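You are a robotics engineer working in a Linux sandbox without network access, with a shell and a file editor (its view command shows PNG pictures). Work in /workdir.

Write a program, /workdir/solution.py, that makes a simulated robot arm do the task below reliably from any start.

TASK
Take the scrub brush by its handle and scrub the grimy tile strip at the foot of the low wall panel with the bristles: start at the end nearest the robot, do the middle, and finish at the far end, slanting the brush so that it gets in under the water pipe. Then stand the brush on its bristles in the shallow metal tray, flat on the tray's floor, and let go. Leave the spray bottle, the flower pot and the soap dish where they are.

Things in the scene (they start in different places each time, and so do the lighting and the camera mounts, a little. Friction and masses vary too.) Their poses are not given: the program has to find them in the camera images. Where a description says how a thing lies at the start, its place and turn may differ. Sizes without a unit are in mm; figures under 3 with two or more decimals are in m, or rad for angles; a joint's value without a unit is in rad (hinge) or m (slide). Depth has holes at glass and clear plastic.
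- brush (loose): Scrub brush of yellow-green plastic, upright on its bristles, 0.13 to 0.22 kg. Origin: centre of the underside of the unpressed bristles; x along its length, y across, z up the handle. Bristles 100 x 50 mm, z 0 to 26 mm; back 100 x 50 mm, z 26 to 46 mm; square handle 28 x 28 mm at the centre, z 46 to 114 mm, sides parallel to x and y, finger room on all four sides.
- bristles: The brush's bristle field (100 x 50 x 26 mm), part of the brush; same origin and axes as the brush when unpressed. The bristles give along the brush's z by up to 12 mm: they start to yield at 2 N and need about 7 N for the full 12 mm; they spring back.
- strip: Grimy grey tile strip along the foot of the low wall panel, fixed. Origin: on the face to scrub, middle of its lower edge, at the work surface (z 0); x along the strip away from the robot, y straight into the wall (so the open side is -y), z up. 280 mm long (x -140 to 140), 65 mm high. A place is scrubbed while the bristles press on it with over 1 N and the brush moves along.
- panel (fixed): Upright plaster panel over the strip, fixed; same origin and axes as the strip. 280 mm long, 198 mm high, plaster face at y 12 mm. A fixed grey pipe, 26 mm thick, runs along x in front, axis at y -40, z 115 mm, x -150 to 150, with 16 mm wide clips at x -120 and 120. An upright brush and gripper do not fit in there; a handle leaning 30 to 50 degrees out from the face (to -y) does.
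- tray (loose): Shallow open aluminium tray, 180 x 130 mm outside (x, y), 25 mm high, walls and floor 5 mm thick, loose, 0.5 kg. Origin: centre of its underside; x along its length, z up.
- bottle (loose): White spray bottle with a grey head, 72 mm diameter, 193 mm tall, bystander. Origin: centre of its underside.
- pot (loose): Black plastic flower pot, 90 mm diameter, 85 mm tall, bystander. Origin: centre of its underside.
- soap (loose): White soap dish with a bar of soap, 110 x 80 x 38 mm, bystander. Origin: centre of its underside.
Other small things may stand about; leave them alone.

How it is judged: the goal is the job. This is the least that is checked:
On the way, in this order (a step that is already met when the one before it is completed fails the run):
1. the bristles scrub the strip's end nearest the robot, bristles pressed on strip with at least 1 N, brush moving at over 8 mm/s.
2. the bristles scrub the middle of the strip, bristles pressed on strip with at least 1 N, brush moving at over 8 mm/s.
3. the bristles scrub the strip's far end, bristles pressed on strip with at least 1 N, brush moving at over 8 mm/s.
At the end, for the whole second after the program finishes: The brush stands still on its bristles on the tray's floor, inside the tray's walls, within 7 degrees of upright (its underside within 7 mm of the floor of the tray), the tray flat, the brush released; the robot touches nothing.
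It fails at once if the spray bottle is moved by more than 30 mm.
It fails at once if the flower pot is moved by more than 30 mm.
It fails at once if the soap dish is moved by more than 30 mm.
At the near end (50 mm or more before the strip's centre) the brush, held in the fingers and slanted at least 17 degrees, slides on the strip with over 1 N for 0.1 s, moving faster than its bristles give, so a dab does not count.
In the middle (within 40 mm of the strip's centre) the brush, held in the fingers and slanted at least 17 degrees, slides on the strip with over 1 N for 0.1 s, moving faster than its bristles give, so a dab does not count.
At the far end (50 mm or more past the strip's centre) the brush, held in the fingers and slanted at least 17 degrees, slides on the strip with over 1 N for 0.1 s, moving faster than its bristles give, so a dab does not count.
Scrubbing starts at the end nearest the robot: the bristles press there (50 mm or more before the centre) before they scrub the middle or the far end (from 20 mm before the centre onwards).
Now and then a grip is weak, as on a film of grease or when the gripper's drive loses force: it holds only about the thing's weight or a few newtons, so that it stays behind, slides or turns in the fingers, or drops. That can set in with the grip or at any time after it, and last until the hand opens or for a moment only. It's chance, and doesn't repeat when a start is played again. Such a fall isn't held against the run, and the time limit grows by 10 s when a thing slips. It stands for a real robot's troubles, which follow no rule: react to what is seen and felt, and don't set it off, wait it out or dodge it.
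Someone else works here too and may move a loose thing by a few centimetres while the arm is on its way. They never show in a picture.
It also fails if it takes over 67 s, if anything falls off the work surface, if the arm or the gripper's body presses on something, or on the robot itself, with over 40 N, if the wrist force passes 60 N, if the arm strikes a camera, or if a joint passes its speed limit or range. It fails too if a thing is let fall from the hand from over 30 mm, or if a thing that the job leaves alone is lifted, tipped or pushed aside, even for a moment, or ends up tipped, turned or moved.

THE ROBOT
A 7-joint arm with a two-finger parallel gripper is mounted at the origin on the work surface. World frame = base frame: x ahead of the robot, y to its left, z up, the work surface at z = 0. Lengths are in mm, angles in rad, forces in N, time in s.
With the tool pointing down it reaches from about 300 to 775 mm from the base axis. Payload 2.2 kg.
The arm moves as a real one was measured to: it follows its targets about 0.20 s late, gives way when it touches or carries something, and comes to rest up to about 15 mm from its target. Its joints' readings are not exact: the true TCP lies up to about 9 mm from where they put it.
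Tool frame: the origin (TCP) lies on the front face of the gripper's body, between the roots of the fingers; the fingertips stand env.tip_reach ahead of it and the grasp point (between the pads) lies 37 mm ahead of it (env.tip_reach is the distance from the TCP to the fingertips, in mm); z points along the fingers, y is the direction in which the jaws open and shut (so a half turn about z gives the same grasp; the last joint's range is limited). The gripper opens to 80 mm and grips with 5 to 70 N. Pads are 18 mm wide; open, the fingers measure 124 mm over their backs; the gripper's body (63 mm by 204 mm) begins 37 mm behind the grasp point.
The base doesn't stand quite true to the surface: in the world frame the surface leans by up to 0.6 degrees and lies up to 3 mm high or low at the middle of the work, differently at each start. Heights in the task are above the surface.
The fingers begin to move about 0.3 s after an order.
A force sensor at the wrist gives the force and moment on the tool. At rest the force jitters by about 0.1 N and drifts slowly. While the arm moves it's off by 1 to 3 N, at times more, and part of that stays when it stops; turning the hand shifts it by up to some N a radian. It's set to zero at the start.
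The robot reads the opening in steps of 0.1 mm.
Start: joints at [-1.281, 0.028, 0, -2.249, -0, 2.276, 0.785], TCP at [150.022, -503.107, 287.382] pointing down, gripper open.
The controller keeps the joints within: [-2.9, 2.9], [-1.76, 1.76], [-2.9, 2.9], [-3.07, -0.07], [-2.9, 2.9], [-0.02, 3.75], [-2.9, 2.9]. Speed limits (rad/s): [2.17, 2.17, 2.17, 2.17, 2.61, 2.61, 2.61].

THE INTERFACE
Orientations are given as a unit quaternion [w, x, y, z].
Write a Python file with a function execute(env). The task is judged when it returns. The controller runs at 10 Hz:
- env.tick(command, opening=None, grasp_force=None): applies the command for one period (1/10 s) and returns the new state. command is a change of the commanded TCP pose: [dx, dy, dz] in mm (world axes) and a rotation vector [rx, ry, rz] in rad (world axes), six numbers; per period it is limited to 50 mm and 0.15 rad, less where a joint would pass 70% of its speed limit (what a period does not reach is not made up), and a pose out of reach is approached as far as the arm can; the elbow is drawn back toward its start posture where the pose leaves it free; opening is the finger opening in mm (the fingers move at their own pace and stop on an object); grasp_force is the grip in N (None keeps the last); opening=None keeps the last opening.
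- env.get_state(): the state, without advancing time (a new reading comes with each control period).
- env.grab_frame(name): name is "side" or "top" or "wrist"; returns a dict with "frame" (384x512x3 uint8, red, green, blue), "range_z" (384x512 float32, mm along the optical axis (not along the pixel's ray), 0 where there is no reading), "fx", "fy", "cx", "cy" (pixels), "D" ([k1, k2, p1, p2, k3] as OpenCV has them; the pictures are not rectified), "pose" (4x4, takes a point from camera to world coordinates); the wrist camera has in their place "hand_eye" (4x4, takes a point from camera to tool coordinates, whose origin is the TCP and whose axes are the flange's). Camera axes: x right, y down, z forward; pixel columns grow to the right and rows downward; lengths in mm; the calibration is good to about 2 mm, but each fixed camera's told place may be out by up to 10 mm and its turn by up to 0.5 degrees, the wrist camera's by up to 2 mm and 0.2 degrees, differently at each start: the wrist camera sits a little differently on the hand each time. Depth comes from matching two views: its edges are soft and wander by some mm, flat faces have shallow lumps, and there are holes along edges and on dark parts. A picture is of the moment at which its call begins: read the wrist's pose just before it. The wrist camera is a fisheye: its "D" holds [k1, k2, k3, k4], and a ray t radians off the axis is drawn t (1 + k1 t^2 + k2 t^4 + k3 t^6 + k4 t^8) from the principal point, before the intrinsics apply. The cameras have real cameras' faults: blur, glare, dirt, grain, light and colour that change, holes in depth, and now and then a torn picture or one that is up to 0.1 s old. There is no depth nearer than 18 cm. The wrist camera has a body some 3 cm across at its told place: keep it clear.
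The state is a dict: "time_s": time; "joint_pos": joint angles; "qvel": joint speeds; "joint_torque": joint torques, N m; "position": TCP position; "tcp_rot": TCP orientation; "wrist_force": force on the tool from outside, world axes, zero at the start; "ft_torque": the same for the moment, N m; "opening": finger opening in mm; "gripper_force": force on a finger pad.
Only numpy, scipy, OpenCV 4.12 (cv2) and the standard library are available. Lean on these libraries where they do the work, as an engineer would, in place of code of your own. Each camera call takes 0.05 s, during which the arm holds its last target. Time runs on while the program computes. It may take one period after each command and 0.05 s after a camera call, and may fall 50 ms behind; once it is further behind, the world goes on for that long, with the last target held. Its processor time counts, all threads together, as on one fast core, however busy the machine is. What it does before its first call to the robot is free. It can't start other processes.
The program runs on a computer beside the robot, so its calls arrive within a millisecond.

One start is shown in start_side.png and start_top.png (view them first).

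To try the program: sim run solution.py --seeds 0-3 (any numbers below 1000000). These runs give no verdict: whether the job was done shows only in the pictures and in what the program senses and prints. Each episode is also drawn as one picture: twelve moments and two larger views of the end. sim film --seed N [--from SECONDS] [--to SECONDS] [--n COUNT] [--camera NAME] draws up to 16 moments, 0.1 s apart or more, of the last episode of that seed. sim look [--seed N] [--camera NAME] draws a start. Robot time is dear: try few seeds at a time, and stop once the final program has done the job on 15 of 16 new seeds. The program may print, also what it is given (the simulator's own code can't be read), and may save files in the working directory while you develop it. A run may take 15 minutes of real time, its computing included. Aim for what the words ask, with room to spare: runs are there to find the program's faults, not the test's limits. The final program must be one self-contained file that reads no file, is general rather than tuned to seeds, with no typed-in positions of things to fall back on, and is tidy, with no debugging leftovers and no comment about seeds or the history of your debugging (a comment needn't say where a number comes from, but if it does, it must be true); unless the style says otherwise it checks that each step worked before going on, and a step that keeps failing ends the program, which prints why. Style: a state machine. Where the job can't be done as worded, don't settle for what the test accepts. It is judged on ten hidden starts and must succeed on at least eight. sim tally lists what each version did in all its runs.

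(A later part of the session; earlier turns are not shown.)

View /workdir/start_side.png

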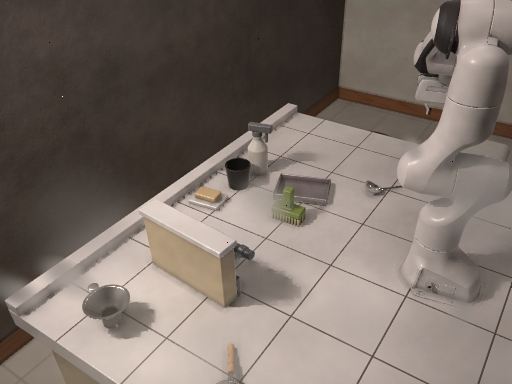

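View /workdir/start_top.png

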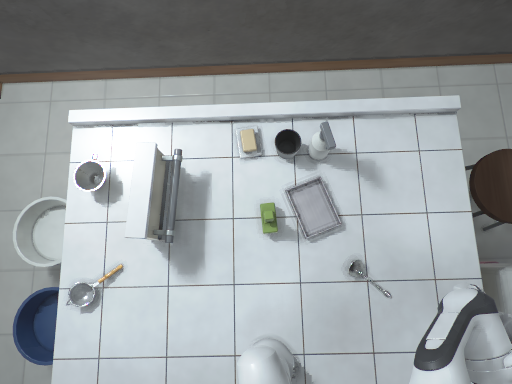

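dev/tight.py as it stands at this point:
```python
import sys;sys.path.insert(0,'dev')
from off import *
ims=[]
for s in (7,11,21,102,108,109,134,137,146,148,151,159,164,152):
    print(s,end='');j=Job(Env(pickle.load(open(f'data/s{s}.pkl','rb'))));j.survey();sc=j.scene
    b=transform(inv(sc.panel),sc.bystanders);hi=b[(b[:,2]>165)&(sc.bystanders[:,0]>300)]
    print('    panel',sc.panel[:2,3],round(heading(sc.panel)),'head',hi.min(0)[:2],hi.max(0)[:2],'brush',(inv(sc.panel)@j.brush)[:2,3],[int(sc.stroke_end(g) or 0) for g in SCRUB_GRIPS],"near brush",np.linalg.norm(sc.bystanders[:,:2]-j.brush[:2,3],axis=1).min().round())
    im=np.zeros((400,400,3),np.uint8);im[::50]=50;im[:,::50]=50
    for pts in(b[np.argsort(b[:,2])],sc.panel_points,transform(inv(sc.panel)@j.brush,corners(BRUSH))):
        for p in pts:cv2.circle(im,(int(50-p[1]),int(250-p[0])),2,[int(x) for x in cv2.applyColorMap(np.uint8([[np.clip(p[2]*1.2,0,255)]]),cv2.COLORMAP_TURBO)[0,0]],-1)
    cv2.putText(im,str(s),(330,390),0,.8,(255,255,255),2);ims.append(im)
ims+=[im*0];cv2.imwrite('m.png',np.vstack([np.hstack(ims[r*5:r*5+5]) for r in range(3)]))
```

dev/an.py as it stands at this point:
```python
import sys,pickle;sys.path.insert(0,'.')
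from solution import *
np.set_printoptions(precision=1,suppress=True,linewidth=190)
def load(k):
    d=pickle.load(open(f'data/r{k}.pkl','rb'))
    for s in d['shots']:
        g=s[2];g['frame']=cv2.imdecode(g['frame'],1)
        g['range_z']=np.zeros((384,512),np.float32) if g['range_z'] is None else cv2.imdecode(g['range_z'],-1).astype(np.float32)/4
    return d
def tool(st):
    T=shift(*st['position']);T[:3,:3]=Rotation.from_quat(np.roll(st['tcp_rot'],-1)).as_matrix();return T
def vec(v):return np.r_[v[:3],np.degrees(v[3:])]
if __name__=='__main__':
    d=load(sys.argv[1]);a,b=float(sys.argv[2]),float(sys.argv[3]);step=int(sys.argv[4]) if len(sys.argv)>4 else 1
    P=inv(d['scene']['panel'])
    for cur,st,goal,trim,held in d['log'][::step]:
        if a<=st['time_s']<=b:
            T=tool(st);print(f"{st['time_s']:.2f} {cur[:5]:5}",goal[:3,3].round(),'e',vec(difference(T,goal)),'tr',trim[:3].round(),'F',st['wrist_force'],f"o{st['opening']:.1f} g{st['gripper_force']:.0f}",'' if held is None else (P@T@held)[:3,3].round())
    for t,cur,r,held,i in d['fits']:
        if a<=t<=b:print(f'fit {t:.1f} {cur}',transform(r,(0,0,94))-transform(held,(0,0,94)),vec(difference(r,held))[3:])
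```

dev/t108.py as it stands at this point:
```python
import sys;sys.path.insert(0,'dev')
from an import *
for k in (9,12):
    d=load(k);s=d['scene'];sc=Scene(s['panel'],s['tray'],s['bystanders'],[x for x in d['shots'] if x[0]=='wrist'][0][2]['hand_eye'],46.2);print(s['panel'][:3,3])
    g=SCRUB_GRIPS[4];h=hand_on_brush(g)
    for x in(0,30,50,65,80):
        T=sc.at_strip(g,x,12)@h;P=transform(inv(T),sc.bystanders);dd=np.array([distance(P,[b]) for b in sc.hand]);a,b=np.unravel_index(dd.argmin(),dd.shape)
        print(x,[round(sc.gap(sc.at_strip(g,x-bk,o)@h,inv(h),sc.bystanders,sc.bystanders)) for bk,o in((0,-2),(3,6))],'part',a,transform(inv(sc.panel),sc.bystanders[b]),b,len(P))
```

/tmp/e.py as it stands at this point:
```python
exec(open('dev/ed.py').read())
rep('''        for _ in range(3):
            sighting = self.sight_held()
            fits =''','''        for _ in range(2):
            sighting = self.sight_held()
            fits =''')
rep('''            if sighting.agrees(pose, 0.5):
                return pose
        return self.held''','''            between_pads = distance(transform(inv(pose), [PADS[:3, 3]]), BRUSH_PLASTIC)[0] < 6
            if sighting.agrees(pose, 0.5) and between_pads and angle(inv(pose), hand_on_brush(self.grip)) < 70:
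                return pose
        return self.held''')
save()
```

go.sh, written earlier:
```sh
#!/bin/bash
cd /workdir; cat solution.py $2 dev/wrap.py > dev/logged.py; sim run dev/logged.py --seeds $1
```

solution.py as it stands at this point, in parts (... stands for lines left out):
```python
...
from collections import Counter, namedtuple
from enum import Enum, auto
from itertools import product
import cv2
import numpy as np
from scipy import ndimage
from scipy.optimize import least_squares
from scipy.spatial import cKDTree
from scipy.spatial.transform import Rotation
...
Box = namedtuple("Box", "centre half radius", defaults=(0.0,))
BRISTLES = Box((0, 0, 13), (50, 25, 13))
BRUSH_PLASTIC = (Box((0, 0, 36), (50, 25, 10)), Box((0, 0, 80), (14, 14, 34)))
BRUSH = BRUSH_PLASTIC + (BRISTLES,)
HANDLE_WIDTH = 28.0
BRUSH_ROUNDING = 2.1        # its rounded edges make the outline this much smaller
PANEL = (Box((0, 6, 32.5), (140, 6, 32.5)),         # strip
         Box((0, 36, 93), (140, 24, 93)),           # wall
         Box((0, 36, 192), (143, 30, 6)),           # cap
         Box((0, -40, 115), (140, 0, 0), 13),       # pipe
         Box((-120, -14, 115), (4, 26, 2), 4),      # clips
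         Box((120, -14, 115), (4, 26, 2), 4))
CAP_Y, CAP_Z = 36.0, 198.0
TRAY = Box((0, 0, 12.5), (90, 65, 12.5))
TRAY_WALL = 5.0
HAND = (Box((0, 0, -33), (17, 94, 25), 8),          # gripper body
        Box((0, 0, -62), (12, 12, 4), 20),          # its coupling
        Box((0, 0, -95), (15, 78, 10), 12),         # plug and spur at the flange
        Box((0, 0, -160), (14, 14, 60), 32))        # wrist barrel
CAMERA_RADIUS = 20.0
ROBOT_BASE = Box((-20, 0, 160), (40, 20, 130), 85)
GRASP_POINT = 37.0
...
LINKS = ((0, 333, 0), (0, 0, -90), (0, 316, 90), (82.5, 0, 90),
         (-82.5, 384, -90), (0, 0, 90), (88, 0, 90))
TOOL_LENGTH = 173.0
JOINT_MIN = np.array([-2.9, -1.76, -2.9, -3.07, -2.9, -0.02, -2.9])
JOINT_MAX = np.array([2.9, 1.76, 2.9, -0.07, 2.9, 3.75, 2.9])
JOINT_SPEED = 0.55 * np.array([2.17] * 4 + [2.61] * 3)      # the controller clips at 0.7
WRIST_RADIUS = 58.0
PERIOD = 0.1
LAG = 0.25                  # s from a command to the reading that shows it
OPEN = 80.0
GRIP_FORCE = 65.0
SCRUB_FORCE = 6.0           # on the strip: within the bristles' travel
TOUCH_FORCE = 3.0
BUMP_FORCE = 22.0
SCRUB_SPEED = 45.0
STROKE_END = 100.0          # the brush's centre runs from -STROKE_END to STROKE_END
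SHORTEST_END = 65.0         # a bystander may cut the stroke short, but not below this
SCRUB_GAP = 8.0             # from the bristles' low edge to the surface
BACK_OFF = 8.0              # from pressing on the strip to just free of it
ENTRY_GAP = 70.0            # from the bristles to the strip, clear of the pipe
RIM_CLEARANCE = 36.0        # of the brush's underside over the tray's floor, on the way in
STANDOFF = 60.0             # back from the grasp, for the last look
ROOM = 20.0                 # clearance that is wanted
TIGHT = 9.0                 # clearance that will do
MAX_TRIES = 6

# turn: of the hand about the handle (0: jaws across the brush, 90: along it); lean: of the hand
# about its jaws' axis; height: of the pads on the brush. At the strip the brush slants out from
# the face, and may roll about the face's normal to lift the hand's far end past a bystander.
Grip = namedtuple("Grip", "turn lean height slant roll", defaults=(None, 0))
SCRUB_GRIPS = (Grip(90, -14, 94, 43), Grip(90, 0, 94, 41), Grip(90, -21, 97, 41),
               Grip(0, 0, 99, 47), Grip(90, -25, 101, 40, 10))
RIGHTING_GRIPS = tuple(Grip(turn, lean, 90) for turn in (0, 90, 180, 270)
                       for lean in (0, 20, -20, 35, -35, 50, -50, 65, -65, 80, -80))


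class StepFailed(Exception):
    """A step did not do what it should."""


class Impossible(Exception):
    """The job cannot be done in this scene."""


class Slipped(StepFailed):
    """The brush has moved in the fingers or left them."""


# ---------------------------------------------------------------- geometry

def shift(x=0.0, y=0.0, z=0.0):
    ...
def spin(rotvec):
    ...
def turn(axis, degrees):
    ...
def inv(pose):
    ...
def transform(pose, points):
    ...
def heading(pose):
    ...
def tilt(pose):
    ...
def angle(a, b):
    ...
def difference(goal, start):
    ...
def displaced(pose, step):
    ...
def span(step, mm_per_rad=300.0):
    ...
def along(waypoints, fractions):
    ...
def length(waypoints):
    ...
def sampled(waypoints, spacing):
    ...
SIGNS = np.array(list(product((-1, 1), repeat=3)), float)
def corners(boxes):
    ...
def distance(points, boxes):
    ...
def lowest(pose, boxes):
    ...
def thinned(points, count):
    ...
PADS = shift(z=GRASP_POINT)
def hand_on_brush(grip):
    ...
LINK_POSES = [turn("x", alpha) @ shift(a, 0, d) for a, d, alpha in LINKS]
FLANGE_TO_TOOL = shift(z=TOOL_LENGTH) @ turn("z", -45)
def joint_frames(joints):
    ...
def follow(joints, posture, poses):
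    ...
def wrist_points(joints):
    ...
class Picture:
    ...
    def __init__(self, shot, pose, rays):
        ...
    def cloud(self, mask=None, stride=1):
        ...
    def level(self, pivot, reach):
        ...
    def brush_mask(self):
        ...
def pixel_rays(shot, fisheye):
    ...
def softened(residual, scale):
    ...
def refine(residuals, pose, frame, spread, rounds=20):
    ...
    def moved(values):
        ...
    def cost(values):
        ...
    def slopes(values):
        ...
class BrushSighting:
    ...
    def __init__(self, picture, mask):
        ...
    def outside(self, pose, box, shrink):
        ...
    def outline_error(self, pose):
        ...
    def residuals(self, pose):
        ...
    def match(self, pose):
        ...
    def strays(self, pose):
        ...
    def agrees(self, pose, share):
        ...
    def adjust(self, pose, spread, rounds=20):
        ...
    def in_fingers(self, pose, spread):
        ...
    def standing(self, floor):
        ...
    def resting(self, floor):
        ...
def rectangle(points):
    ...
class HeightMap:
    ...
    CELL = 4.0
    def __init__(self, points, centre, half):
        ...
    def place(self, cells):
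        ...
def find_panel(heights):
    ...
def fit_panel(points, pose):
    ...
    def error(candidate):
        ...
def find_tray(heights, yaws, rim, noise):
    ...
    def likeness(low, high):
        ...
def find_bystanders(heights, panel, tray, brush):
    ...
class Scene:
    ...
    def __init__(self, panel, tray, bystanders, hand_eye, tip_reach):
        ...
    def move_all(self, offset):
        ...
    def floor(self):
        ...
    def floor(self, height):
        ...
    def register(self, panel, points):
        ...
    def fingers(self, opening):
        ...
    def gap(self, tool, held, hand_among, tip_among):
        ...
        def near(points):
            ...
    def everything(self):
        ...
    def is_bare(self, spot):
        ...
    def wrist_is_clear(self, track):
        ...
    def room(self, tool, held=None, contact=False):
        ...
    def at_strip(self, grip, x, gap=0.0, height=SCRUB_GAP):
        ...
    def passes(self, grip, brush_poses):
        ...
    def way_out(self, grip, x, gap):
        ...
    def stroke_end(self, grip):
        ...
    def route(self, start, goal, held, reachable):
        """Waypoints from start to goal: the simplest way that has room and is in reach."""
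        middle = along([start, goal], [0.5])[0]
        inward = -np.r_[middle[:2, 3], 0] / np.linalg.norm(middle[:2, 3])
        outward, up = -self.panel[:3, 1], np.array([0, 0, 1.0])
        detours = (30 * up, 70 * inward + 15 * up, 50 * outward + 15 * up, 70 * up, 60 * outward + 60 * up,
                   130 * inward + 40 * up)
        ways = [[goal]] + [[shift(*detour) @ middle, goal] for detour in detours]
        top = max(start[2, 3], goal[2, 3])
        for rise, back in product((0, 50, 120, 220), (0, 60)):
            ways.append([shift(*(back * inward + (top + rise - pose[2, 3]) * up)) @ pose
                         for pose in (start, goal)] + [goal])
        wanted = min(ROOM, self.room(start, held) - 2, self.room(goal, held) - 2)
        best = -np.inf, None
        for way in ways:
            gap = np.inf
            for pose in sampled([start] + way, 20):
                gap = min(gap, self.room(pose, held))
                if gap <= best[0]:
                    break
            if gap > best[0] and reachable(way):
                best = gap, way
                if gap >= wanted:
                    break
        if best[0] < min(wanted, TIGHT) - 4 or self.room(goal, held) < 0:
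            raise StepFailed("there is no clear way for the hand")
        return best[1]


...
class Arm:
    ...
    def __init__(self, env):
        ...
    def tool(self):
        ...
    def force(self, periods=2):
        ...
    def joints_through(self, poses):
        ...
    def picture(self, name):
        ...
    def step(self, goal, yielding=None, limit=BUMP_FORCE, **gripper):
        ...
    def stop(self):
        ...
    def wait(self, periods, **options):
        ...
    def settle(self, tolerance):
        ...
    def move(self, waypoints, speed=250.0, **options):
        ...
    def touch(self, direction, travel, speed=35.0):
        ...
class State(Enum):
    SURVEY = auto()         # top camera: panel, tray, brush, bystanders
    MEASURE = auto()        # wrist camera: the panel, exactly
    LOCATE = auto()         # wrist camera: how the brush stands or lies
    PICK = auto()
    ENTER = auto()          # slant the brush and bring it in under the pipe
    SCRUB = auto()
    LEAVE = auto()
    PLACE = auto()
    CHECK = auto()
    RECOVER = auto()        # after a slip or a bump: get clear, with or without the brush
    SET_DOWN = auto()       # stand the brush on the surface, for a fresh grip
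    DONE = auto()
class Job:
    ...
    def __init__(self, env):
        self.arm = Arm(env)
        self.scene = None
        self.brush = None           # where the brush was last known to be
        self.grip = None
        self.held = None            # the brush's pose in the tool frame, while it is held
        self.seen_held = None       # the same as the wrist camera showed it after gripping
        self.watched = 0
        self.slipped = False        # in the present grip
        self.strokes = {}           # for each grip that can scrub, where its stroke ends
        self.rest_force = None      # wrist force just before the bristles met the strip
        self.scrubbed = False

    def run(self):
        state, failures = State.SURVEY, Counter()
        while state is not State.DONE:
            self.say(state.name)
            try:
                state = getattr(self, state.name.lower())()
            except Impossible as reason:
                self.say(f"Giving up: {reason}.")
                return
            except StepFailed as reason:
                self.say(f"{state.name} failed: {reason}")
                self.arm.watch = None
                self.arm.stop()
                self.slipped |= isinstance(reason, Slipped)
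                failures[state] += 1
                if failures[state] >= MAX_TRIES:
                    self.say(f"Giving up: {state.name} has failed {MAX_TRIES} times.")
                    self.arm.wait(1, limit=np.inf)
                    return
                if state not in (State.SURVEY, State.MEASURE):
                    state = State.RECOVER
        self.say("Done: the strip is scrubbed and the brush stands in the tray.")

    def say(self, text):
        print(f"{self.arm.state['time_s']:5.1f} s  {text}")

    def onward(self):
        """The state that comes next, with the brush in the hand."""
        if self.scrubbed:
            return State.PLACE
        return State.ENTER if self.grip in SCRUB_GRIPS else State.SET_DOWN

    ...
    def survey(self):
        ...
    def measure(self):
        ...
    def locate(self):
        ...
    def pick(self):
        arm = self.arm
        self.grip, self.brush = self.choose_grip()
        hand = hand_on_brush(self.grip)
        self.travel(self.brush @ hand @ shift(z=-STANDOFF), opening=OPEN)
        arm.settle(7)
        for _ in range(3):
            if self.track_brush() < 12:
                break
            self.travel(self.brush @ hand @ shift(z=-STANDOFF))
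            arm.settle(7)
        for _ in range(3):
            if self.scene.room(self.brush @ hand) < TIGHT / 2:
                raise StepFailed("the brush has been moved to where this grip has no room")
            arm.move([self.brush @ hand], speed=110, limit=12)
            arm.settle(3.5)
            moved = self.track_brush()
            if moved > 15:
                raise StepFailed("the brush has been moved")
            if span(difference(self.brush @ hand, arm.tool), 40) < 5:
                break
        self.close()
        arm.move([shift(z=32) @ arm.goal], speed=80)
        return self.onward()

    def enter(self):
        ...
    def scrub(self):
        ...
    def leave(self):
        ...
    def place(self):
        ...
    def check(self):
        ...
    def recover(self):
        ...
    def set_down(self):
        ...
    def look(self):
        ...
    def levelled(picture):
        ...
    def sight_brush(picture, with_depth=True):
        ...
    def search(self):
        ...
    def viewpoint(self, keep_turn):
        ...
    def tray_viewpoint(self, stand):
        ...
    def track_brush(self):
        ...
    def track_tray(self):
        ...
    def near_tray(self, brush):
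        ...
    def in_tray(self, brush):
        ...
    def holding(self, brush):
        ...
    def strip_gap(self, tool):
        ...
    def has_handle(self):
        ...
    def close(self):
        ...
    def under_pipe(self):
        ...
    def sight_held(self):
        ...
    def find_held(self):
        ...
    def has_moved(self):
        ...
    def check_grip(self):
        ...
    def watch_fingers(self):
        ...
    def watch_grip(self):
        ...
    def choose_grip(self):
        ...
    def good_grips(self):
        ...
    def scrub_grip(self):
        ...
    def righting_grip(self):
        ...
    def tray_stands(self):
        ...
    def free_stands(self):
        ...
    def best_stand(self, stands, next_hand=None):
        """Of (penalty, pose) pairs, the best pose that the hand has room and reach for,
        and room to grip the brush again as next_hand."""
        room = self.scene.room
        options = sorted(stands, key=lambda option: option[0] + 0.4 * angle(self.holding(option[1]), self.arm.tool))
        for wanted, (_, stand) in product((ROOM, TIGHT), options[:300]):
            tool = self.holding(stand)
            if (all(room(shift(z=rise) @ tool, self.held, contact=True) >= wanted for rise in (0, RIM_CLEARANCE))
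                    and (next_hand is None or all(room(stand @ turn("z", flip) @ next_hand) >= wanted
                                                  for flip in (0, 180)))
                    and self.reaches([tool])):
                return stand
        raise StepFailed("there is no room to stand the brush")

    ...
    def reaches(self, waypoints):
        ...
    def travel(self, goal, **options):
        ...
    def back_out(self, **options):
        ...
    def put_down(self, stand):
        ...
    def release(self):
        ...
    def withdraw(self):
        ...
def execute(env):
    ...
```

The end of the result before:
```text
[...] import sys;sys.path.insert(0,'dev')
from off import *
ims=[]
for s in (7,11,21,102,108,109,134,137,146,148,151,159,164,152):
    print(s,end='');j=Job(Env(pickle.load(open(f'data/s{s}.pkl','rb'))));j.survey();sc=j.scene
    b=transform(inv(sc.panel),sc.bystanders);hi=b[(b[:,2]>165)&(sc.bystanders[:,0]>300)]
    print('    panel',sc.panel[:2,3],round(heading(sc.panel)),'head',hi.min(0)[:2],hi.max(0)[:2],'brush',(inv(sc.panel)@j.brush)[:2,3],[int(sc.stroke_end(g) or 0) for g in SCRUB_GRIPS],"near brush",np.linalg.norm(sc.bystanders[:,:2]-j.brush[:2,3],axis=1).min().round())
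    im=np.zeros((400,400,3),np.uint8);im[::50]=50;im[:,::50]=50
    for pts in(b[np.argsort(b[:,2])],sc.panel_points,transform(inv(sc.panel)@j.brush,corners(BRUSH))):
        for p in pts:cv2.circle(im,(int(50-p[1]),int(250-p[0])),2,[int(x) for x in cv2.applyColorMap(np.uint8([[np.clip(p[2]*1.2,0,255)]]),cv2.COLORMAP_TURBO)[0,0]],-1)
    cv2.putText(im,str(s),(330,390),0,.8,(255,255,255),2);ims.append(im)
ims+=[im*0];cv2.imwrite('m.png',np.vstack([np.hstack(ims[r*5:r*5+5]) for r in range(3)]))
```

```bash
cd /workdir && export OMP_NUM_THREADS=1 OPENBLAS_NUM_THREADS=1; nproc; cat dev/grips4.py; cat dev/off.py; python dev/tight.py 2>&1 | cut -c1-200
```

View /workdir/m.png

```text
1
import sys;sys.path.insert(0,'dev')
from off import *
S.find_tray=ft
S.HAND=(Box((0,0,-33),(15,94,25),8),Box((0,0,-62),(12,12,4),20),Box((0,0,-95),(15,78,10),12),Box((0,0,-160),(14,14,60),32));S.CAMERA_RADIUS=19
J=[]
for s in (11,21,102,108,109,146,148,151):
    j=Job(Env(pickle.load(open(f'data/s{s}.pkl','rb'))));j.survey();J.append(j.scene)
sc=J[0]
grid=np.mgrid[-130:131:4,-56:-24:1.5,98:130:1.5].reshape(3,-1).T;pipe=transform(sc.panel,grid[abs(distance(grid,PANEL[3:4]))<.8])
res=[]
for slant,phi,roll,ht in product((33,36,40,45,50),(10,14,18,22,28),(0,8,14,20),(94,102)):
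    g=Grip(90,phi-slant,ht,slant,roll);h=hand_on_brush(g);sc=J[0]
    b=sc.at_strip(g,50,-3,6);pc=min(distance(transform(inv(b),pipe),BRUSH).min(),distance(transform(inv(b@h),pipe),sc.fingers(28)).min())
    hp=distance(transform(inv(b@h)@sc.panel,sc.panel_points),sc.hand).min()
    if pc<4 or hp<8:continue
    r=[min(sc.gap(sc.at_strip(g,x,o,6)@h,inv(h),sc.bystanders,sc.bystanders) for x,o in((63,-2),(30,0),(55,6))) for sc in J]
    res.append((np.minimum(r,10).sum(),tuple(g),round(pc),round(hp),np.round(r)))
for r in sorted(res,key=lambda r:-r[0])[:16]:print(*r[1:])
import sys,pickle,time;sys.path.insert(0,'.')
import solution as S,numpy as np,cv2
from solution import *
np.set_printoptions(precision=1,suppress=True,linewidth=160)
class Env:
    tip_reach=46.2
    def __init__(s,d):s.d=d;s.i=0
    def get_state(s):return s.d['state']
    def grab_frame(s,n):s.i+=1;return s.d[n][s.i%len(s.d[n])]
ft=S.find_tray
def ft2(*a):
    r=ft(*a);print('   tray',r[0][:2,3],round(heading(r[0])),round(r[1],2));return r
S.find_tray=ft2
def P(T):return f'{T[:3,3]} {heading(T):.1f} tilt {tilt(T):.1f}'
if __name__=='__main__':
  ims=[]
  for s in (1,2,3,4,5,6,7,8,9,11):
    print(s);j=Job(Env(pickle.load(open(f'data/s{s}.pkl','rb'))));t=time.process_time();j.survey();sc=j.scene
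    print('   t',round(time.process_time()-t,2),'panel',P(sc.panel),'brush',P(j.brush),len(sc.bystanders),len(sc.panel_points))
    print('  ',[int(sc.stroke_end(g) or 0) for g in SCRUB_GRIPS],[round(sc.room(j.brush@hand_on_brush(g))) for g in SCRUB_GRIPS])
    t=time.process_time()
    try:j.scrub_grip()
    except StepFailed as e:print(e)
    print('   t',round(time.process_time()-t,2))
    im=np.zeros((400,500,3),np.uint8)
    for pts in(sc.bystanders[::-1],transform(sc.panel,sc.panel_points),transform(sc.tray,sc.rim_points),transform(j.brush,corners(BRUSH))):
        for p in pts:cv2.circle(im,(int(250-p[1]/2.4),int(400-p[0]/2.4)),1,(int(255-p[2]),120,int(p[2]+30)))
    ims.append(im)
  ims+=[im*0]*2;cv2.imwrite('m.png',np.vstack([np.hstack(ims[r*4:r*4+4]) for r in range(3)]))
7   tray [ 570. -190.] -10 0.91
    panel [588.1 271.8] -5 head [ 123.9 -374.5] [ 211.  -328.9] brush [ -61.3 -165. ] [100, 100, 100, 80, 100] near brush 182.0
11   tray [ 590. -250.] -2 0.89
    panel [559.4 253.4] -8 head [ 141.4 -195.4] [ 219.5 -138.1] brush [ -36.4 -175.7] [0, 0, 75, 0, 100] near brush 178.0
21   tray [ 526. -222.] 6 0.88
    panel [620.6 198.4] -7 head [ 133.8 -443.8] [ 223.1 -399.1] brush [ -28.3 -139.9] [0, 0, 0, 0, 0] near brush 94.0
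102   tray [ 590. -206.] -10 0.87
    panel [621.4 205.3] -3 head [  72.  -192.9] [ 158.6 -142.1] brush [ -25.2 -177.9] [0, 0, 0, 0, 75] near brush 97.0
108   tray [ 474. -370.] -2 0.86
    panel [644.8 211.4] -2 head [  53.5 -190.4] [ 135.5 -143.8] brush [-104.6 -307.3] [0, 0, 0, 0, 65] near brush 138.0
109   tray [ 614. -294.] -2 0.89
    panel [472.5 308.8] -3 head [ 146.2 -166.3] [ 225.7 -114.7] brush [ -45.8 -356.6] [0, 0, 0, 0, 75] near brush 220.0
134   tray [ 430. -226.] -10 0.88
    panel [639.7 191.2] 5 head [ -30.8 -363. ] [  46.9 -302.5] brush [-131.1 -241.9] [95, 95, 95, 0, 100] near brush 122.0
137   tray [ 546. -370.] 14 0.92
    panel [595.6 181.4] 3 head [  84.5 -251.8] [ 172.8 -220.3] brush [-143.4 -190.2] [100, 0, 100, 0, 100] near brush 194.0
146   tray [ 494. -258.] -10 0.92
    panel [639.4 263.5] -3 head [  31.6 -242. ] [ 113.2 -197.3] brush [ -42.7 -348.4] [65, 0, 100, 0, 100] near brush 97.0
148   tray [ 602. -226.] 22 0.88
    panel [638.5 184.7] 4 head [  28.2 -156.8] [ 117.1 -119.9] brush [-159.  -190.3] [0, 0, 0, 0, 0] near brush 160.0
151   tray [ 498. -346.] 22 0.89
    panel [604.3 247.7] 3 head [  44.7 -219.2] [ 118.3 -172.5] brush [ -58.2 -324.3] [0, 0, 75, 0, 100] near brush 122.0
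159   tray [ 378. -178.] -18 0.92
    panel [505.4 182.3] -4 head [ 193.8 -125.7] [290.7 -94.9] brush [ -45.8 -185.6] [75, 75, 75, 100, 90] near brush 203.0
164   tray [ 398. -362.] 14 0.91
    panel [478.6 209. ] -5 head [ 206.6 -295.3] [ 293.6 -252. ] brush [ -16.8 -118.8] [100, 100, 100, 100, 100] near brush 250.0
152   tray [ 382. -210.] 6 0.92
    panel [468.  271.1] 1 head [ 204.5 -242.4] [ 292.8 -210.6] brush [   4.3 -315.5] [100, 100, 100, 100, 100] near brush 157.0
```

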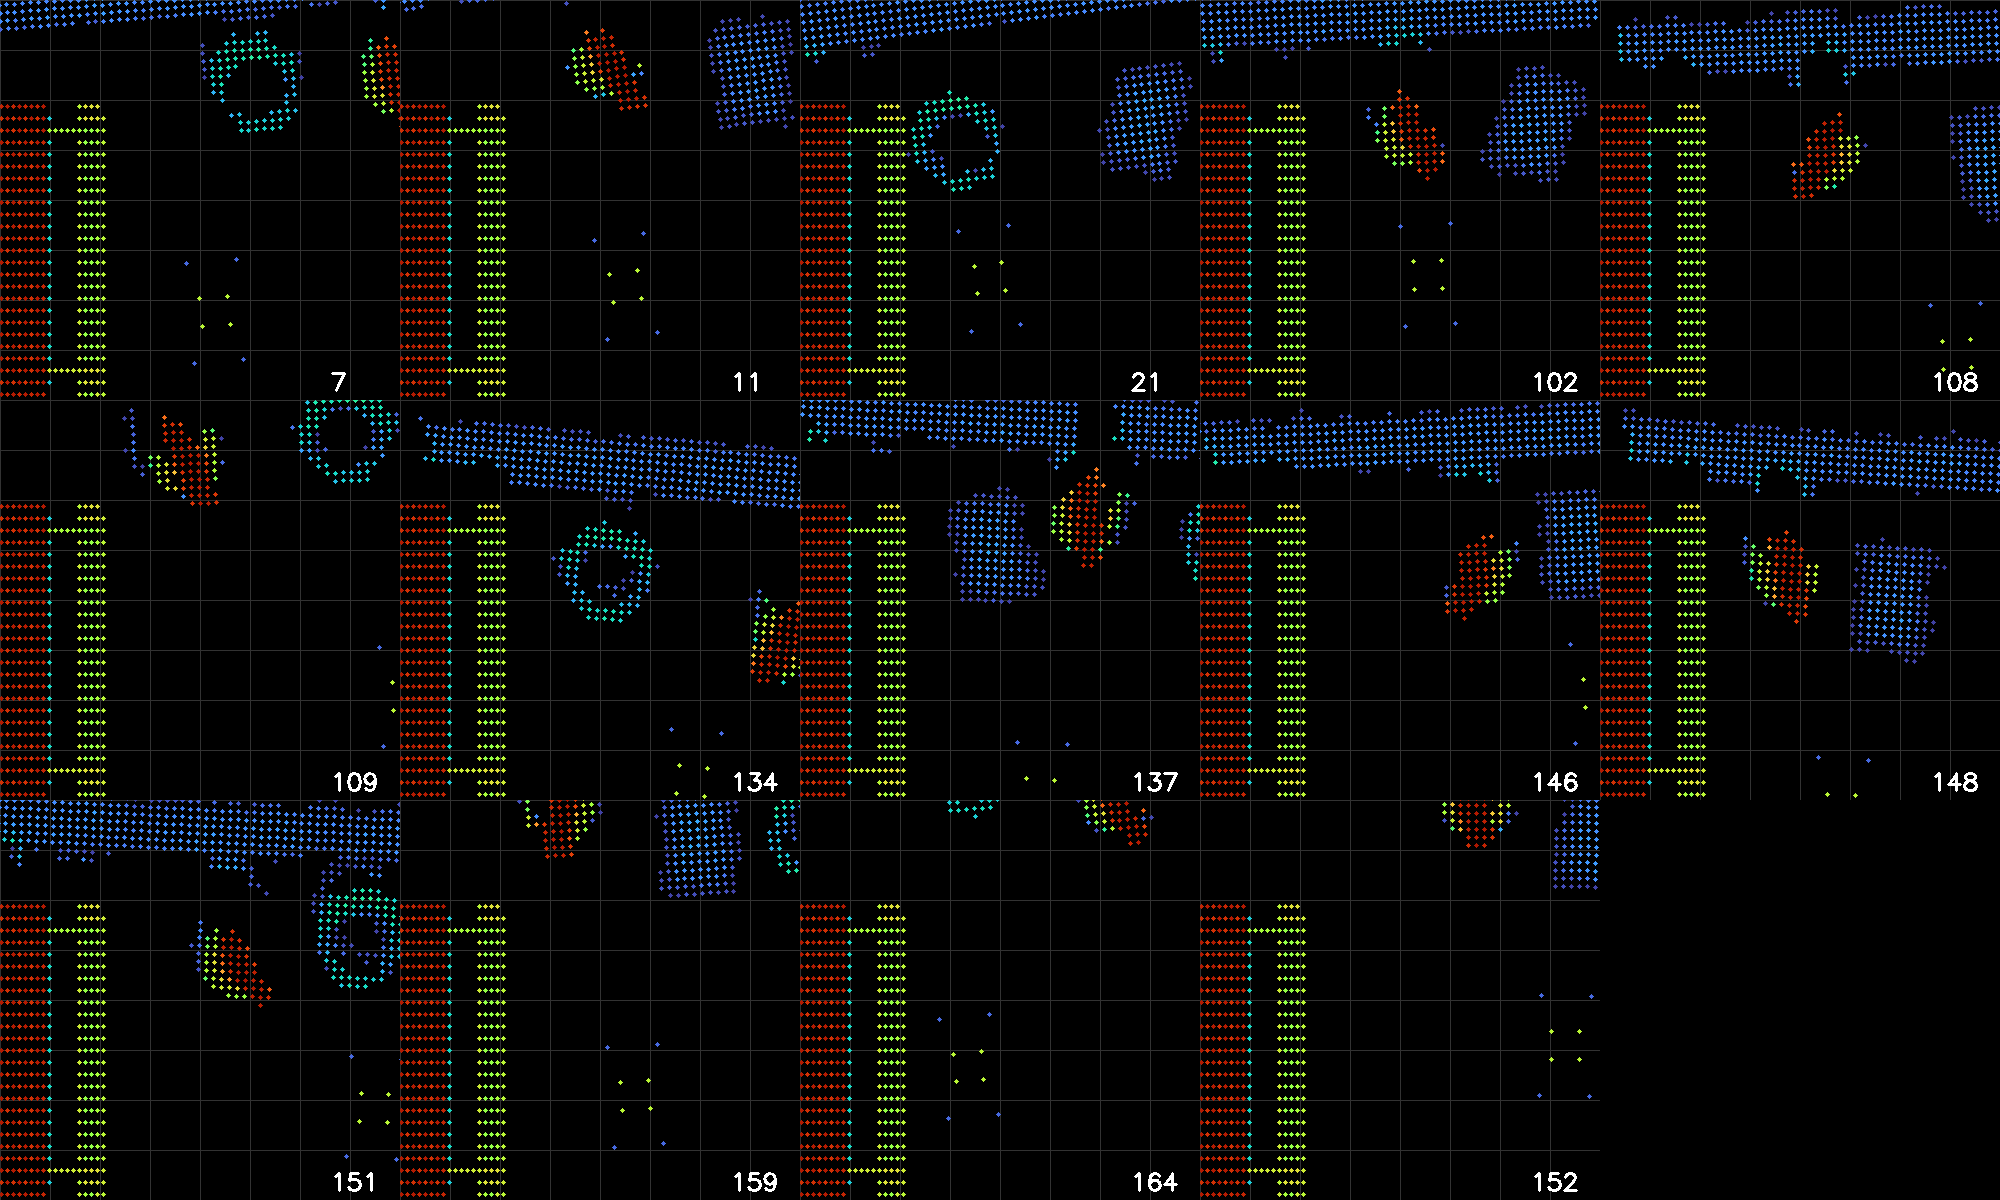

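```bash
cd /workdir && export OMP_NUM_THREADS=1 OPENBLAS_NUM_THREADS=1; cat > dev/grips5.py <<'E'
import sys;sys.path.insert(0,'dev')
from off import *
from an import load
S.find_tray=ft
J=[]
for s in (21,102,109,148):
    j=Job(Env(pickle.load(open(f'data/s{s}.pkl','rb'))));j.survey();J.append(j.scene)
for k in (9,23):
    d=load(k);s=d['scene'];J.append(Scene(s['panel'],s['tray'],s['bystanders'],[x for x in d['shots'] if x[0]=='wrist'][0][2]['hand_eye'],46.2))
for sc in J:
    b=transform(inv(sc.panel),sc.bystanders);sc.bystanders=sc.bystanders[(b[:,0]>-100)&(b[:,0]<260)&(b[:,1]>-330)]
sc=J[0]
grid=np.mgrid[-130:131:6,-56:-24:2,98:130:2].reshape(3,-1).T;pipe=transform(sc.panel,grid[abs(distance(grid,PANEL[3:4]))<.8])
res=[]
for tu,slant,lean,roll,ht in product((0,90,180,270),(32,36,40,45,50),range(-55,56,10),(-10,0,10,20),(92,102)):
    g=Grip(tu,lean,ht,slant,roll);h=hand_on_brush(g);sc=J[0]
    b=sc.at_strip(g,50,-3,6);pc=min(distance(transform(inv(b),pipe),BRUSH).min(),distance(transform(inv(b@h),pipe),sc.fingers(28)).min())
    if pc<4:continue
    hp=min(distance(transform(inv(b@h)@sc.panel,sc.panel_points),sc.hand).min(),lowest(b@h,sc.hand)-sc.floor)
    if hp<6:continue
    r=[min(sc.gap(sc.at_strip(g,x,o,6)@h,inv(h),sc.bystanders,sc.bystanders) for x,o in((65,-2),(30,0),(57,6))) for sc in J]
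    res.append((np.minimum(r,10).sum(),tuple(g),round(pc),round(hp),np.round(r)))
print('cols 21,102,109,148,108,108')
for r in sorted(res,key=lambda r:-r[0])[:10]:print(*r[1:])
for i in (0,3,5):
    print('best for',i)
    for r in sorted(res,key=lambda r:-r[4][i])[:5]:print(*r[1:])
E
time python dev/grips5.py | grep -v SURV
```

```text
cols 21,102,109,148,108,108
(270, 55, 102, 40, 10) 8 8 [-3. 38. 40.  2. 19. 19.]
(270, 35, 102, 40, 10) 8 20 [-3. 25. 27. -1. 13. 13.]
(270, 45, 102, 45, 10) 12 16 [-3. 24. 26. -2. 13. 13.]
(270, 45, 102, 40, 10) 8 14 [-3. 33. 35. -5. 14. 14.]
(270, 55, 102, 45, 10) 12 9 [-3. 32. 34. -5. 14. 14.]
(270, 35, 92, 40, 10) 8 10 [-3. 31. 33. -6. 11. 11.]
(270, 55, 102, 50, 10) 12 12 [-5. 24. 26. -4. 13. 13.]
(270, 45, 92, 45, 10) 12 6 [-3. 30. 32. -5. 11. 11.]
(270, 45, 92, 50, 10) 12 11 [-5. 22. 24. -4. 10. 10.]
(270, 35, 92, 45, 10) 12 14 [-3. 21. 23. -6. 10. 10.]
best for 0
(90, -15, 102, 32, 0) 5 14 [-2. 14.  8. -9.  3.  3.]
(90, -5, 92, 32, 0) 5 24 [ -2.  -2.   1. -18. -15. -15.]
(90, -5, 102, 32, 0) 5 33 [ -2.   0.  -4. -22. -14. -14.]
(90, 5, 92, 32, 0) 5 28 [ -2. -23.  -8. -24. -30. -30.]
(90, 5, 102, 32, 0) 5 38 [ -2. -19. -13. -25. -21. -21.]
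best for 3
(270, 55, 102, 40, 10) 8 8 [-3. 38. 40.  2. 19. 19.]
(270, 35, 102, 40, 10) 8 20 [-3. 25. 27. -1. 13. 13.]
(270, 45, 102, 45, 10) 12 16 [-3. 24. 26. -2. 13. 13.]
(270, 55, 102, 36, 0) 7 6 [-4. 35. 34. -4.  5.  5.]
(270, 45, 92, 50, 10) 12 11 [-5. 22. 24. -4. 10. 10.]
best for 5
(270, 55, 102, 40, 10) 8 8 [-3. 38. 40.  2. 19. 19.]
(0, 55, 102, 50, 10) 8 17 [-5. 30. 40. -7. 14. 14.]
(180, -55, 102, 50, 10) 8 14 [-5. 30. 40. -7. 14. 14.]
(270, 45, 102, 40, 10) 8 14 [-3. 33. 35. -5. 14. 14.]
(270, 55, 102, 45, 10) 12 9 [-3. 32. 34. -5. 14. 14.]

real	0m15.469s
user	0m14.750s
sys	0m0.358s
```

```bash
cd /workdir && export OMP_NUM_THREADS=1 OPENBLAS_NUM_THREADS=1; cat > dev/grips6.py <<'E'
import sys;sys.path.insert(0,'dev')
from off import *
S.find_tray=ft
G=[Grip(270,45,101,41,10),Grip(270,38,101,41,10),Grip(270,50,102,40,10),Grip(270,45,101,41,0),Grip(0,50,101,50,10),Grip(0,40,101,48,10),Grip(0,40,101,48,0)]
for s in (11,102,108,109,146,148,151,159):
    j=Job(Env(pickle.load(open(f'data/s{s}.pkl','rb'))));j.survey();sc=j.scene;print(s)
    view=sc.panel@shift(-75,-190,335)@turn('x',180)
    q=follow(j.arm.posture,j.arm.posture,sampled([j.arm.tool,view],50))[-1]
    for g in G:
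        h=hand_on_brush(g);e=sc.stroke_end(g)
        jm=S.JOINT_MAX.copy();S.JOINT_MAX+=1;S.JOINT_MIN-=1
        out=[]
        for w in ([j.brush@h],[sc.at_strip(g,-100,70)@h,sc.at_strip(g,-100,0)@h,sc.at_strip(g,80,0)@h]):
            t=follow(q,j.arm.posture,sampled([view]+w,50));out.append(None if t is None else (np.minimum(jm-t,t-S.JOINT_MIN-1).min(0).round(2)[[3,4,5,6]].tolist(),bool(sc.wrist_is_clear(t[1:]))))
        S.JOINT_MAX-=1;S.JOINT_MIN+=1
        print('  ',tuple(g),e,'pick room',round(sc.room(j.brush@h)),out)
E
python dev/grips6.py | cut -c1-190
```

```text
11
   (270, 45, 101, 41, 10) 100.0 pick room 19 [([0.61, 1.96, 1.32, -0.5], True), ([0.41, 2.19, 0.91, -0.57], True)]
   (270, 38, 101, 41, 10) 100.0 pick room 40 [([0.61, 1.99, 1.32, -0.46], True), ([0.37, 2.43, 0.76, -0.35], True)]
   (270, 50, 102, 40, 10) 100.0 pick room 2 [([0.6, 1.91, 1.32, -0.52], True), ([0.43, 2.09, 1.02, -0.66], True)]
   (270, 45, 101, 41, 0) 100.0 pick room 19 [([0.61, 1.96, 1.32, -0.5], True), ([0.53, 2.53, 1.09, -0.24], True)]
   (0, 50, 101, 50, 10) 100.0 pick room 28 [([0.37, 0.22, 0.68, -0.42], True), ([0.25, -0.19, 0.69, 1.43], True)]
   (0, 40, 101, 48, 10) 100.0 pick room 29 [([0.43, 0.34, 0.69, -0.44], True), ([0.31, 0.01, 0.76, 1.5], True)]
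   (0, 40, 101, 48, 0) 95.0 pick room 29 [([0.43, 0.34, 0.69, -0.44], True), ([0.38, 0.13, 0.81, 1.69], True)]
102
   (270, 45, 101, 41, 10) 85.0 pick room 12 [([0.84, 1.95, 1.32, -0.32], True), ([0.59, 2.42, 0.9, -0.15], True)]
   (270, 38, 101, 41, 10) 80.0 pick room 8 [([0.85, 2.03, 1.33, -0.26], True), ([0.57, 2.74, 0.83, 0.15], True)]
   (270, 50, 102, 40, 10) 95.0 pick room 3 [([0.84, 1.92, 1.33, -0.34], True), ([0.62, 2.23, 1.0, -0.32], True)]
   (270, 45, 101, 41, 0) 70.0 pick room 12 [([0.84, 1.95, 1.32, -0.32], True), ([0.74, 2.63, 1.14, 0.06], True)]
   (0, 50, 101, 50, 10) 75.0 pick room 26 [([0.62, 2.21, -0.2, 1.39], True), ([0.48, 0.2, 0.86, 1.44], True)]
   (0, 40, 101, 48, 10) 65.0 pick room 27 [([0.65, 2.22, 0.06, 1.41], True), ([0.53, 0.38, 0.91, 1.57], True)]
   (0, 40, 101, 48, 0) None pick room 27 [([0.65, 2.22, 0.06, 1.41], True), ([0.61, 0.51, 0.93, 1.77], True)]
108
   (270, 45, 101, 41, 10) 70.0 pick room 40 [([0.79, 1.79, 1.26, -0.35], True), ([0.68, 2.48, 0.93, -0.09], True)]
   (270, 38, 101, 41, 10) 70.0 pick room 40 [([0.79, 1.86, 1.26, -0.27], True), ([0.65, 2.77, 0.86, 0.18], True)]
   (270, 50, 102, 40, 10) 70.0 pick room 40 [([0.78, 1.75, 1.26, -0.4], True), ([0.7, 2.29, 1.02, -0.26], True)]
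   (270, 45, 101, 41, 0) None pick room 40 [([0.79, 1.79, 1.26, -0.35], True), ([0.83, 2.66, 1.18, 0.09], True)]
   (0, 50, 101, 50, 10) 70.0 pick room 40 [([0.46, 2.68, -0.25, 1.99], True), ([0.56, 0.22, 0.83, 1.42], True)]
   (0, 40, 101, 48, 10) None pick room 40 [([0.49, 2.71, 0.03, 1.99], True), ([0.62, 0.41, 0.88, 1.55], True)]
   (0, 40, 101, 48, 0) None pick room 40 [([0.49, 2.71, 0.03, 1.99], True), ([0.68, 0.53, 0.89, 1.74], True)]
109
   (270, 45, 101, 41, 10) 100.0 pick room 40 [([0.33, 1.67, 1.17, -0.59], True), ([0.23, 2.03, 0.85, -0.75], True)]
   (270, 38, 101, 41, 10) 85.0 pick room 40 [([0.34, 1.73, 1.16, -0.5], True), ([0.2, 2.24, 0.71, -0.54], True)]
   (270, 50, 102, 40, 10) 100.0 pick room 40 [([0.33, 1.63, 1.18, -0.63], True), ([0.26, 1.97, 0.94, -0.85], True)]
   (270, 45, 101, 41, 0) 80.0 pick room 40 [([0.33, 1.67, 1.17, -0.59], True), ([0.35, 2.46, 1.03, -0.35], True)]
   (0, 50, 101, 50, 10) 100.0 pick room 40 [([0.05, 2.63, -0.57, 1.98], True), None]
   (0, 40, 101, 48, 10) 100.0 pick room 40 [([0.09, 2.62, -0.26, 1.98], True), ([0.14, -0.11, 0.61, 1.48], True)]
   (0, 40, 101, 48, 0) 100.0 pick room 40 [([0.09, 2.62, -0.26, 1.98], True), ([0.2, 0.01, 0.74, 1.65], True)]
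146
   (270, 45, 101, 41, 10) 80.0 pick room 4 [([0.87, 1.87, 1.32, -0.27], True), ([0.69, 2.45, 0.96, -0.22], True)]
   (270, 38, 101, 41, 10) 70.0 pick room 15 [([0.87, 1.96, 1.32, -0.18], True), ([0.66, 2.7, 0.87, 0.02], True)]
   (270, 50, 102, 40, 10) 100.0 pick room 0 [([0.86, 1.81, 1.32, -0.32], True), ([0.73, 2.29, 1.06, -0.36], True)]
   (270, 45, 101, 41, 0) 100.0 pick room 4 [([0.87, 1.87, 1.32, -0.27], True), ([0.84, 2.65, 1.19, -0.02], True)]
   (0, 50, 101, 50, 10) None pick room 40 [([0.6, 2.5, -0.19, 1.82], True), ([0.55, 0.05, 0.74, 1.38], True)]
   (0, 40, 101, 48, 10) None pick room 40 [([0.63, 2.54, 0.1, 1.89], True), ([0.61, 0.24, 0.79, 1.49], True)]
   (0, 40, 101, 48, 0) None pick room 40 [([0.63, 2.54, 0.1, 1.89], True), ([0.66, 0.35, 0.79, 1.67], True)]
148
   (270, 45, 101, 41, 10) None pick room 26 [([0.74, 1.86, 1.27, -0.44], True), ([0.68, 2.56, 0.89, 0.16], True)]
   (270, 38, 101, 41, 10) None pick room 40 [([0.74, 1.92, 1.26, -0.37], True), ([0.67, 2.83, 0.87, 0.43], True)]
   (270, 50, 102, 40, 10) None pick room 8 [([0.75, 1.82, 1.27, -0.48], True), ([0.7, 2.34, 0.95, -0.06], True)]
   (270, 45, 101, 41, 0) None pick room 26 [([0.74, 1.86, 1.27, -0.44], True), ([0.85, 2.67, 1.16, 0.27], True)]
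   (0, 50, 101, 50, 10) None pick room 40 [([0.36, 2.83, -0.37, 2.14], True), ([0.61, 0.49, 0.96, 1.48], True)]
   (0, 40, 101, 48, 10) None pick room 40 [([0.36, 2.78, -0.08, 2.06], True), ([0.66, 0.7, 1.01, 1.63], True)]
   (0, 40, 101, 48, 0) None pick room 40 [([0.36, 2.78, -0.08, 2.06], True), ([0.74, 0.84, 1.02, 1.86], True)]
151
   (270, 45, 101, 41, 10) 90.0 pick room 9 [([0.8, 1.84, 1.28, -0.3], True), ([0.6, 2.43, 0.89, -0.09], True)]
   (270, 38, 101, 41, 10) 80.0 pick room 17 [([0.81, 1.93, 1.28, -0.22], True), ([0.58, 2.75, 0.83, 0.21], True)]
   (270, 50, 102, 40, 10) 100.0 pick room 7 [([0.8, 1.78, 1.28, -0.35], True), ([0.63, 2.23, 0.99, -0.28], True)]
   (270, 45, 101, 41, 0) 75.0 pick room 9 [([0.8, 1.84, 1.28, -0.3], True), ([0.75, 2.63, 1.14, 0.1], True)]
   (0, 50, 101, 50, 10) 65.0 pick room 40 [([0.54, 2.67, -0.2, 2.06], True), ([0.5, 0.27, 0.89, 1.45], True)]
   (0, 40, 101, 48, 10) None pick room 40 [([0.57, 2.65, 0.08, 2.06], True), ([0.55, 0.46, 0.94, 1.58], True)]
   (0, 40, 101, 48, 0) None pick room 40 [([0.57, 2.65, 0.08, 2.06], True), ([0.63, 0.58, 0.95, 1.79], True)]
159
   (270, 45, 101, 41, 10) 90.0 pick room 26 [([0.4, 1.76, 1.16, -0.57], True), ([0.2, 2.06, 0.77, -0.45], True)]
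   (270, 38, 101, 41, 10) 90.0 pick room 40 [([0.41, 1.83, 1.17, -0.49], True), ([0.19, 2.5, 0.69, -0.0], True)]
   (270, 50, 102, 40, 10) 95.0 pick room 8 [([0.39, 1.72, 1.15, -0.61], True), ([0.22, 1.82, 0.84, -0.67], True)]
   (270, 45, 101, 41, 0) 75.0 pick room 26 [([0.4, 1.76, 1.16, -0.57], True), ([0.34, 2.47, 0.99, -0.07], True)]
   (0, 50, 101, 50, 10) 100.0 pick room 34 [([0.16, 2.56, -0.49, 2.12], True), ([0.13, 0.17, 0.82, 1.46], True)]
   (0, 40, 101, 48, 10) 100.0 pick room 35 [([0.19, 2.59, -0.18, 2.15], True), ([0.18, 0.35, 0.9, 1.55], True)]
   (0, 40, 101, 48, 0) 100.0 pick room 35 [([0.19, 2.59, -0.18, 2.15], True), ([0.25, 0.44, 0.96, 1.75], True)]
```

```bash
cd /workdir && export OMP_NUM_THREADS=1 OPENBLAS_NUM_THREADS=1; cat > dev/t108.py <<'E'
import sys;sys.path.insert(0,'dev')
from an import *
from off import Env
import solution as S, off
S.find_tray=off.ft
J=[]
for k in (9,23):
    d=load(k);s=d['scene'];J.append(Scene(s['panel'],s['tray'],s['bystanders'],[x for x in d['shots'] if x[0]=='wrist'][0][2]['hand_eye'],46.2))
for s in (102,109):
    j=Job(Env(pickle.load(open(f'data/s{s}.pkl','rb'))));j.survey();J.append(j.scene)
sc=J[0]
grid=np.mgrid[-130:131:4,-56:-24:1.5,98:130:1.5].reshape(3,-1).T;pipe=transform(sc.panel,grid[abs(distance(grid,PANEL[3:4]))<.8])
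for g in (SCRUB_GRIPS[4],Grip(90,-25,101,38,10),Grip(90,-25,103,38,14),Grip(90,-27,103,40,14),Grip(90,-25,101,40,14),Grip(90,-25,101,40,18),Grip(90,-22,103,36,12)):
    sc=J[0];h=hand_on_brush(g)
    b=sc.at_strip(g,50,-3);pc=min(distance(transform(inv(b),pipe),BRUSH).min(),distance(transform(inv(b@h),pipe),sc.fingers(28)).min())
    hp=distance(transform(inv(b@h)@sc.panel,sc.panel_points),sc.hand).min()
    e=transform(inv(sc.panel)@b,[(-50,25,0),(50,25,0)])
    print(tuple(g),'pipe %.0f hand %.0f'%(pc,hp),'edge',e[:,0]-50,e[:,2],[[round(sc.passes(g,[sc.at_strip(g,x,-2),sc.at_strip(g,x-8,6)])) for x in(20,40,55,65,75)] for sc in J])
E
python dev/t108.py | grep -v SURV
```

```text
(90, -25, 101, 40, 10) pipe 6 hand 19 edge [-52.   46.4] [39.7 57. ] [[9, 8, 8, 4, 1], [9, 8, 8, 4, 1], [34, 24, 19, 18, 14], [40, 38, 27, 20, 13]]
(90, -25, 101, 38, 10) pipe 4 hand 14 edge [-51.9  46.6] [38.3 55.7] [[15, 14, 13, 10, 7], [15, 14, 13, 10, 7], [37, 28, 24, 22, 18], [40, 40, 30, 23, 17]]
(90, -25, 103, 38, 14) pipe 2 hand 17 edge [-52.2  44.8] [37.9 62.1] [[16, 15, 14, 13, 11], [16, 15, 14, 13, 11], [40, 32, 27, 25, 22], [40, 40, 37, 30, 23]]
(90, -27, 103, 40, 14) pipe 4 hand 18 edge [-52.4  44.6] [39.2 63.4] [[13, 12, 11, 11, 9], [13, 12, 11, 11, 9], [40, 30, 25, 22, 19], [40, 40, 35, 28, 21]]
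(90, -25, 101, 40, 14) pipe 4 hand 20 edge [-52.4  44.6] [39.2 63.4] [[11, 10, 9, 9, 6], [11, 10, 9, 9, 6], [40, 29, 24, 21, 19], [40, 40, 34, 28, 20]]
(90, -25, 101, 40, 18) pipe 2 hand 20 edge [-52.5  42.6] [38.6 69.5] [[14, 12, 11, 10, 9], [14, 12, 11, 10, 9], [40, 35, 28, 25, 23], [40, 40, 40, 35, 28]]
(90, -22, 103, 36, 12) pipe 2 hand 18 edge [-52.   45.9] [36.7 57.5] [[16, 15, 14, 14, 10], [16, 15, 14, 14, 10], [40, 31, 27, 25, 21], [40, 40, 35, 28, 21]]
```

```bash
cd /workdir && export OMP_NUM_THREADS=1 OPENBLAS_NUM_THREADS=1; cat > /tmp/e.py <<'E'
exec(open('dev/ed.py').read())
rep('Grip(90, -25, 101, 40, 10))','Grip(90, -25, 101, 40, 10), Grip(90, -25, 101, 38, 10))')
between('    def run(self):','    def say(self, text):','''    def run(self):
        state, tries, trouble = State.SURVEY, Counter(), "no grip suits the next step"
        while state is not State.DONE:
            tries[state] += 1
            if tries[state] > MAX_TRIES:
                self.say(f"Giving up after {MAX_TRIES} tries at {state.name}: {trouble}.")
                return
            self.say(state.name)
            try:
                state = getattr(self, state.name.lower())()
            except Impossible as reason:
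                self.say(f"Giving up: {reason}.")
                return
            except StepFailed as reason:
                self.say(f"{state.name} failed: {reason}")
                trouble = reason
                self.arm.watch = None
                self.arm.stop()
                self.slipped |= isinstance(reason, Slipped)
                self.regrip |= isinstance(reason, NoRoom)
                if state not in (State.SURVEY, State.MEASURE):
                    state = State.RECOVER
        self.say("Done: the strip is scrubbed and the brush stands in the tray.")

''')
rep('MAX_TRIES = 6','MAX_TRIES = 10')
rep('''        if self.scrubbed:
            return State.PLACE
        return State.ENTER if self.grip in SCRUB_GRIPS else State.SET_DOWN''','''        if self.regrip:
            return State.SET_DOWN
        return State.PLACE if self.scrubbed else State.ENTER''')
rep('''        self.slipped = False        # in the present grip
''','''        self.slipped = False        # in the present grip
        self.regrip = False         # the present grip does not suit the next step
''')
rep('''        self.close()
        arm.move([shift(z=32)''','''        self.regrip = abs(self.grip.lean) > 35 if self.scrubbed else self.grip not in SCRUB_GRIPS
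        self.close()
        arm.move([shift(z=32)''')
rep('''class Slipped(StepFailed):''','''class NoRoom(StepFailed):
    """The hand cannot get there, at least not with the brush held as it is."""


class Slipped(StepFailed):''')
rep('raise StepFailed("there is no clear way for the hand")','raise NoRoom("there is no clear way for the hand")')
rep('raise StepFailed("there is no room to stand the brush")','raise NoRoom("there is no room to stand the brush")')
save()
E
python /tmp/e.py; python dev/tight.py | cut -c1-200 | grep panel | sed 's/.*brush \[.*\] \[/[/'; dev/go.sh 108 2>&1 | tail -30
```

```text
[100, 100, 100, 80, 100, 100] near brush 182.0
[0, 0, 75, 0, 100, 100] near brush 178.0
[0, 0, 0, 0, 0, 0] near brush 94.0
[0, 0, 0, 0, 75, 85] near brush 97.0
[0, 0, 0, 0, 65, 70] near brush 138.0
[0, 0, 0, 0, 75, 80] near brush 220.0
[95, 95, 95, 0, 100, 100] near brush 122.0
[100, 0, 100, 0, 100, 100] near brush 194.0
[65, 0, 100, 0, 100, 100] near brush 97.0
[0, 0, 0, 0, 0, 0] near brush 160.0
[0, 0, 75, 0, 100, 100] near brush 122.0
[75, 75, 75, 100, 90, 90] near brush 203.0
[100, 100, 100, 100, 100, 100] near brush 250.0
[100, 100, 100, 100, 100, 100] near brush 157.0
seed 108: ran (36.61 s, 0.51 s of it while the program computed)
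  peaks (forces smoothed over 0.04 s; joint_speed as a share of its limit): {'wrist_N': 6.88, 'joint_speed': 0.44}; upsets: ['brush was moved 27 mm at 5.2 s']
  printed:
      0.0 s  SURVEY
      0.5 s  MEASURE
      4.0 s  LOCATE
      4.0 s  PICK
     10.9 s  ENTER
     17.4 s  SCRUB
     22.1 s  the brush's centre went from -100 to 68 mm, pressing with 5.7 N
     22.1 s  LEAVE
     24.6 s  PLACE
     33.0 s  LOCATE
     35.0 s  CHECK
     35.1 s  Done: the strip is scrubbed and the brush stands in the tray.
    saved 24 Grip(turn=90, lean=-25, height=101, slant=38, roll=10) [(5, 70)]
    brush in tray [ 1.1 -5.1  5. ] -1 0.0
seed 108 drawn, picture: /workdir/pics/film_49_108.png
1 run
```

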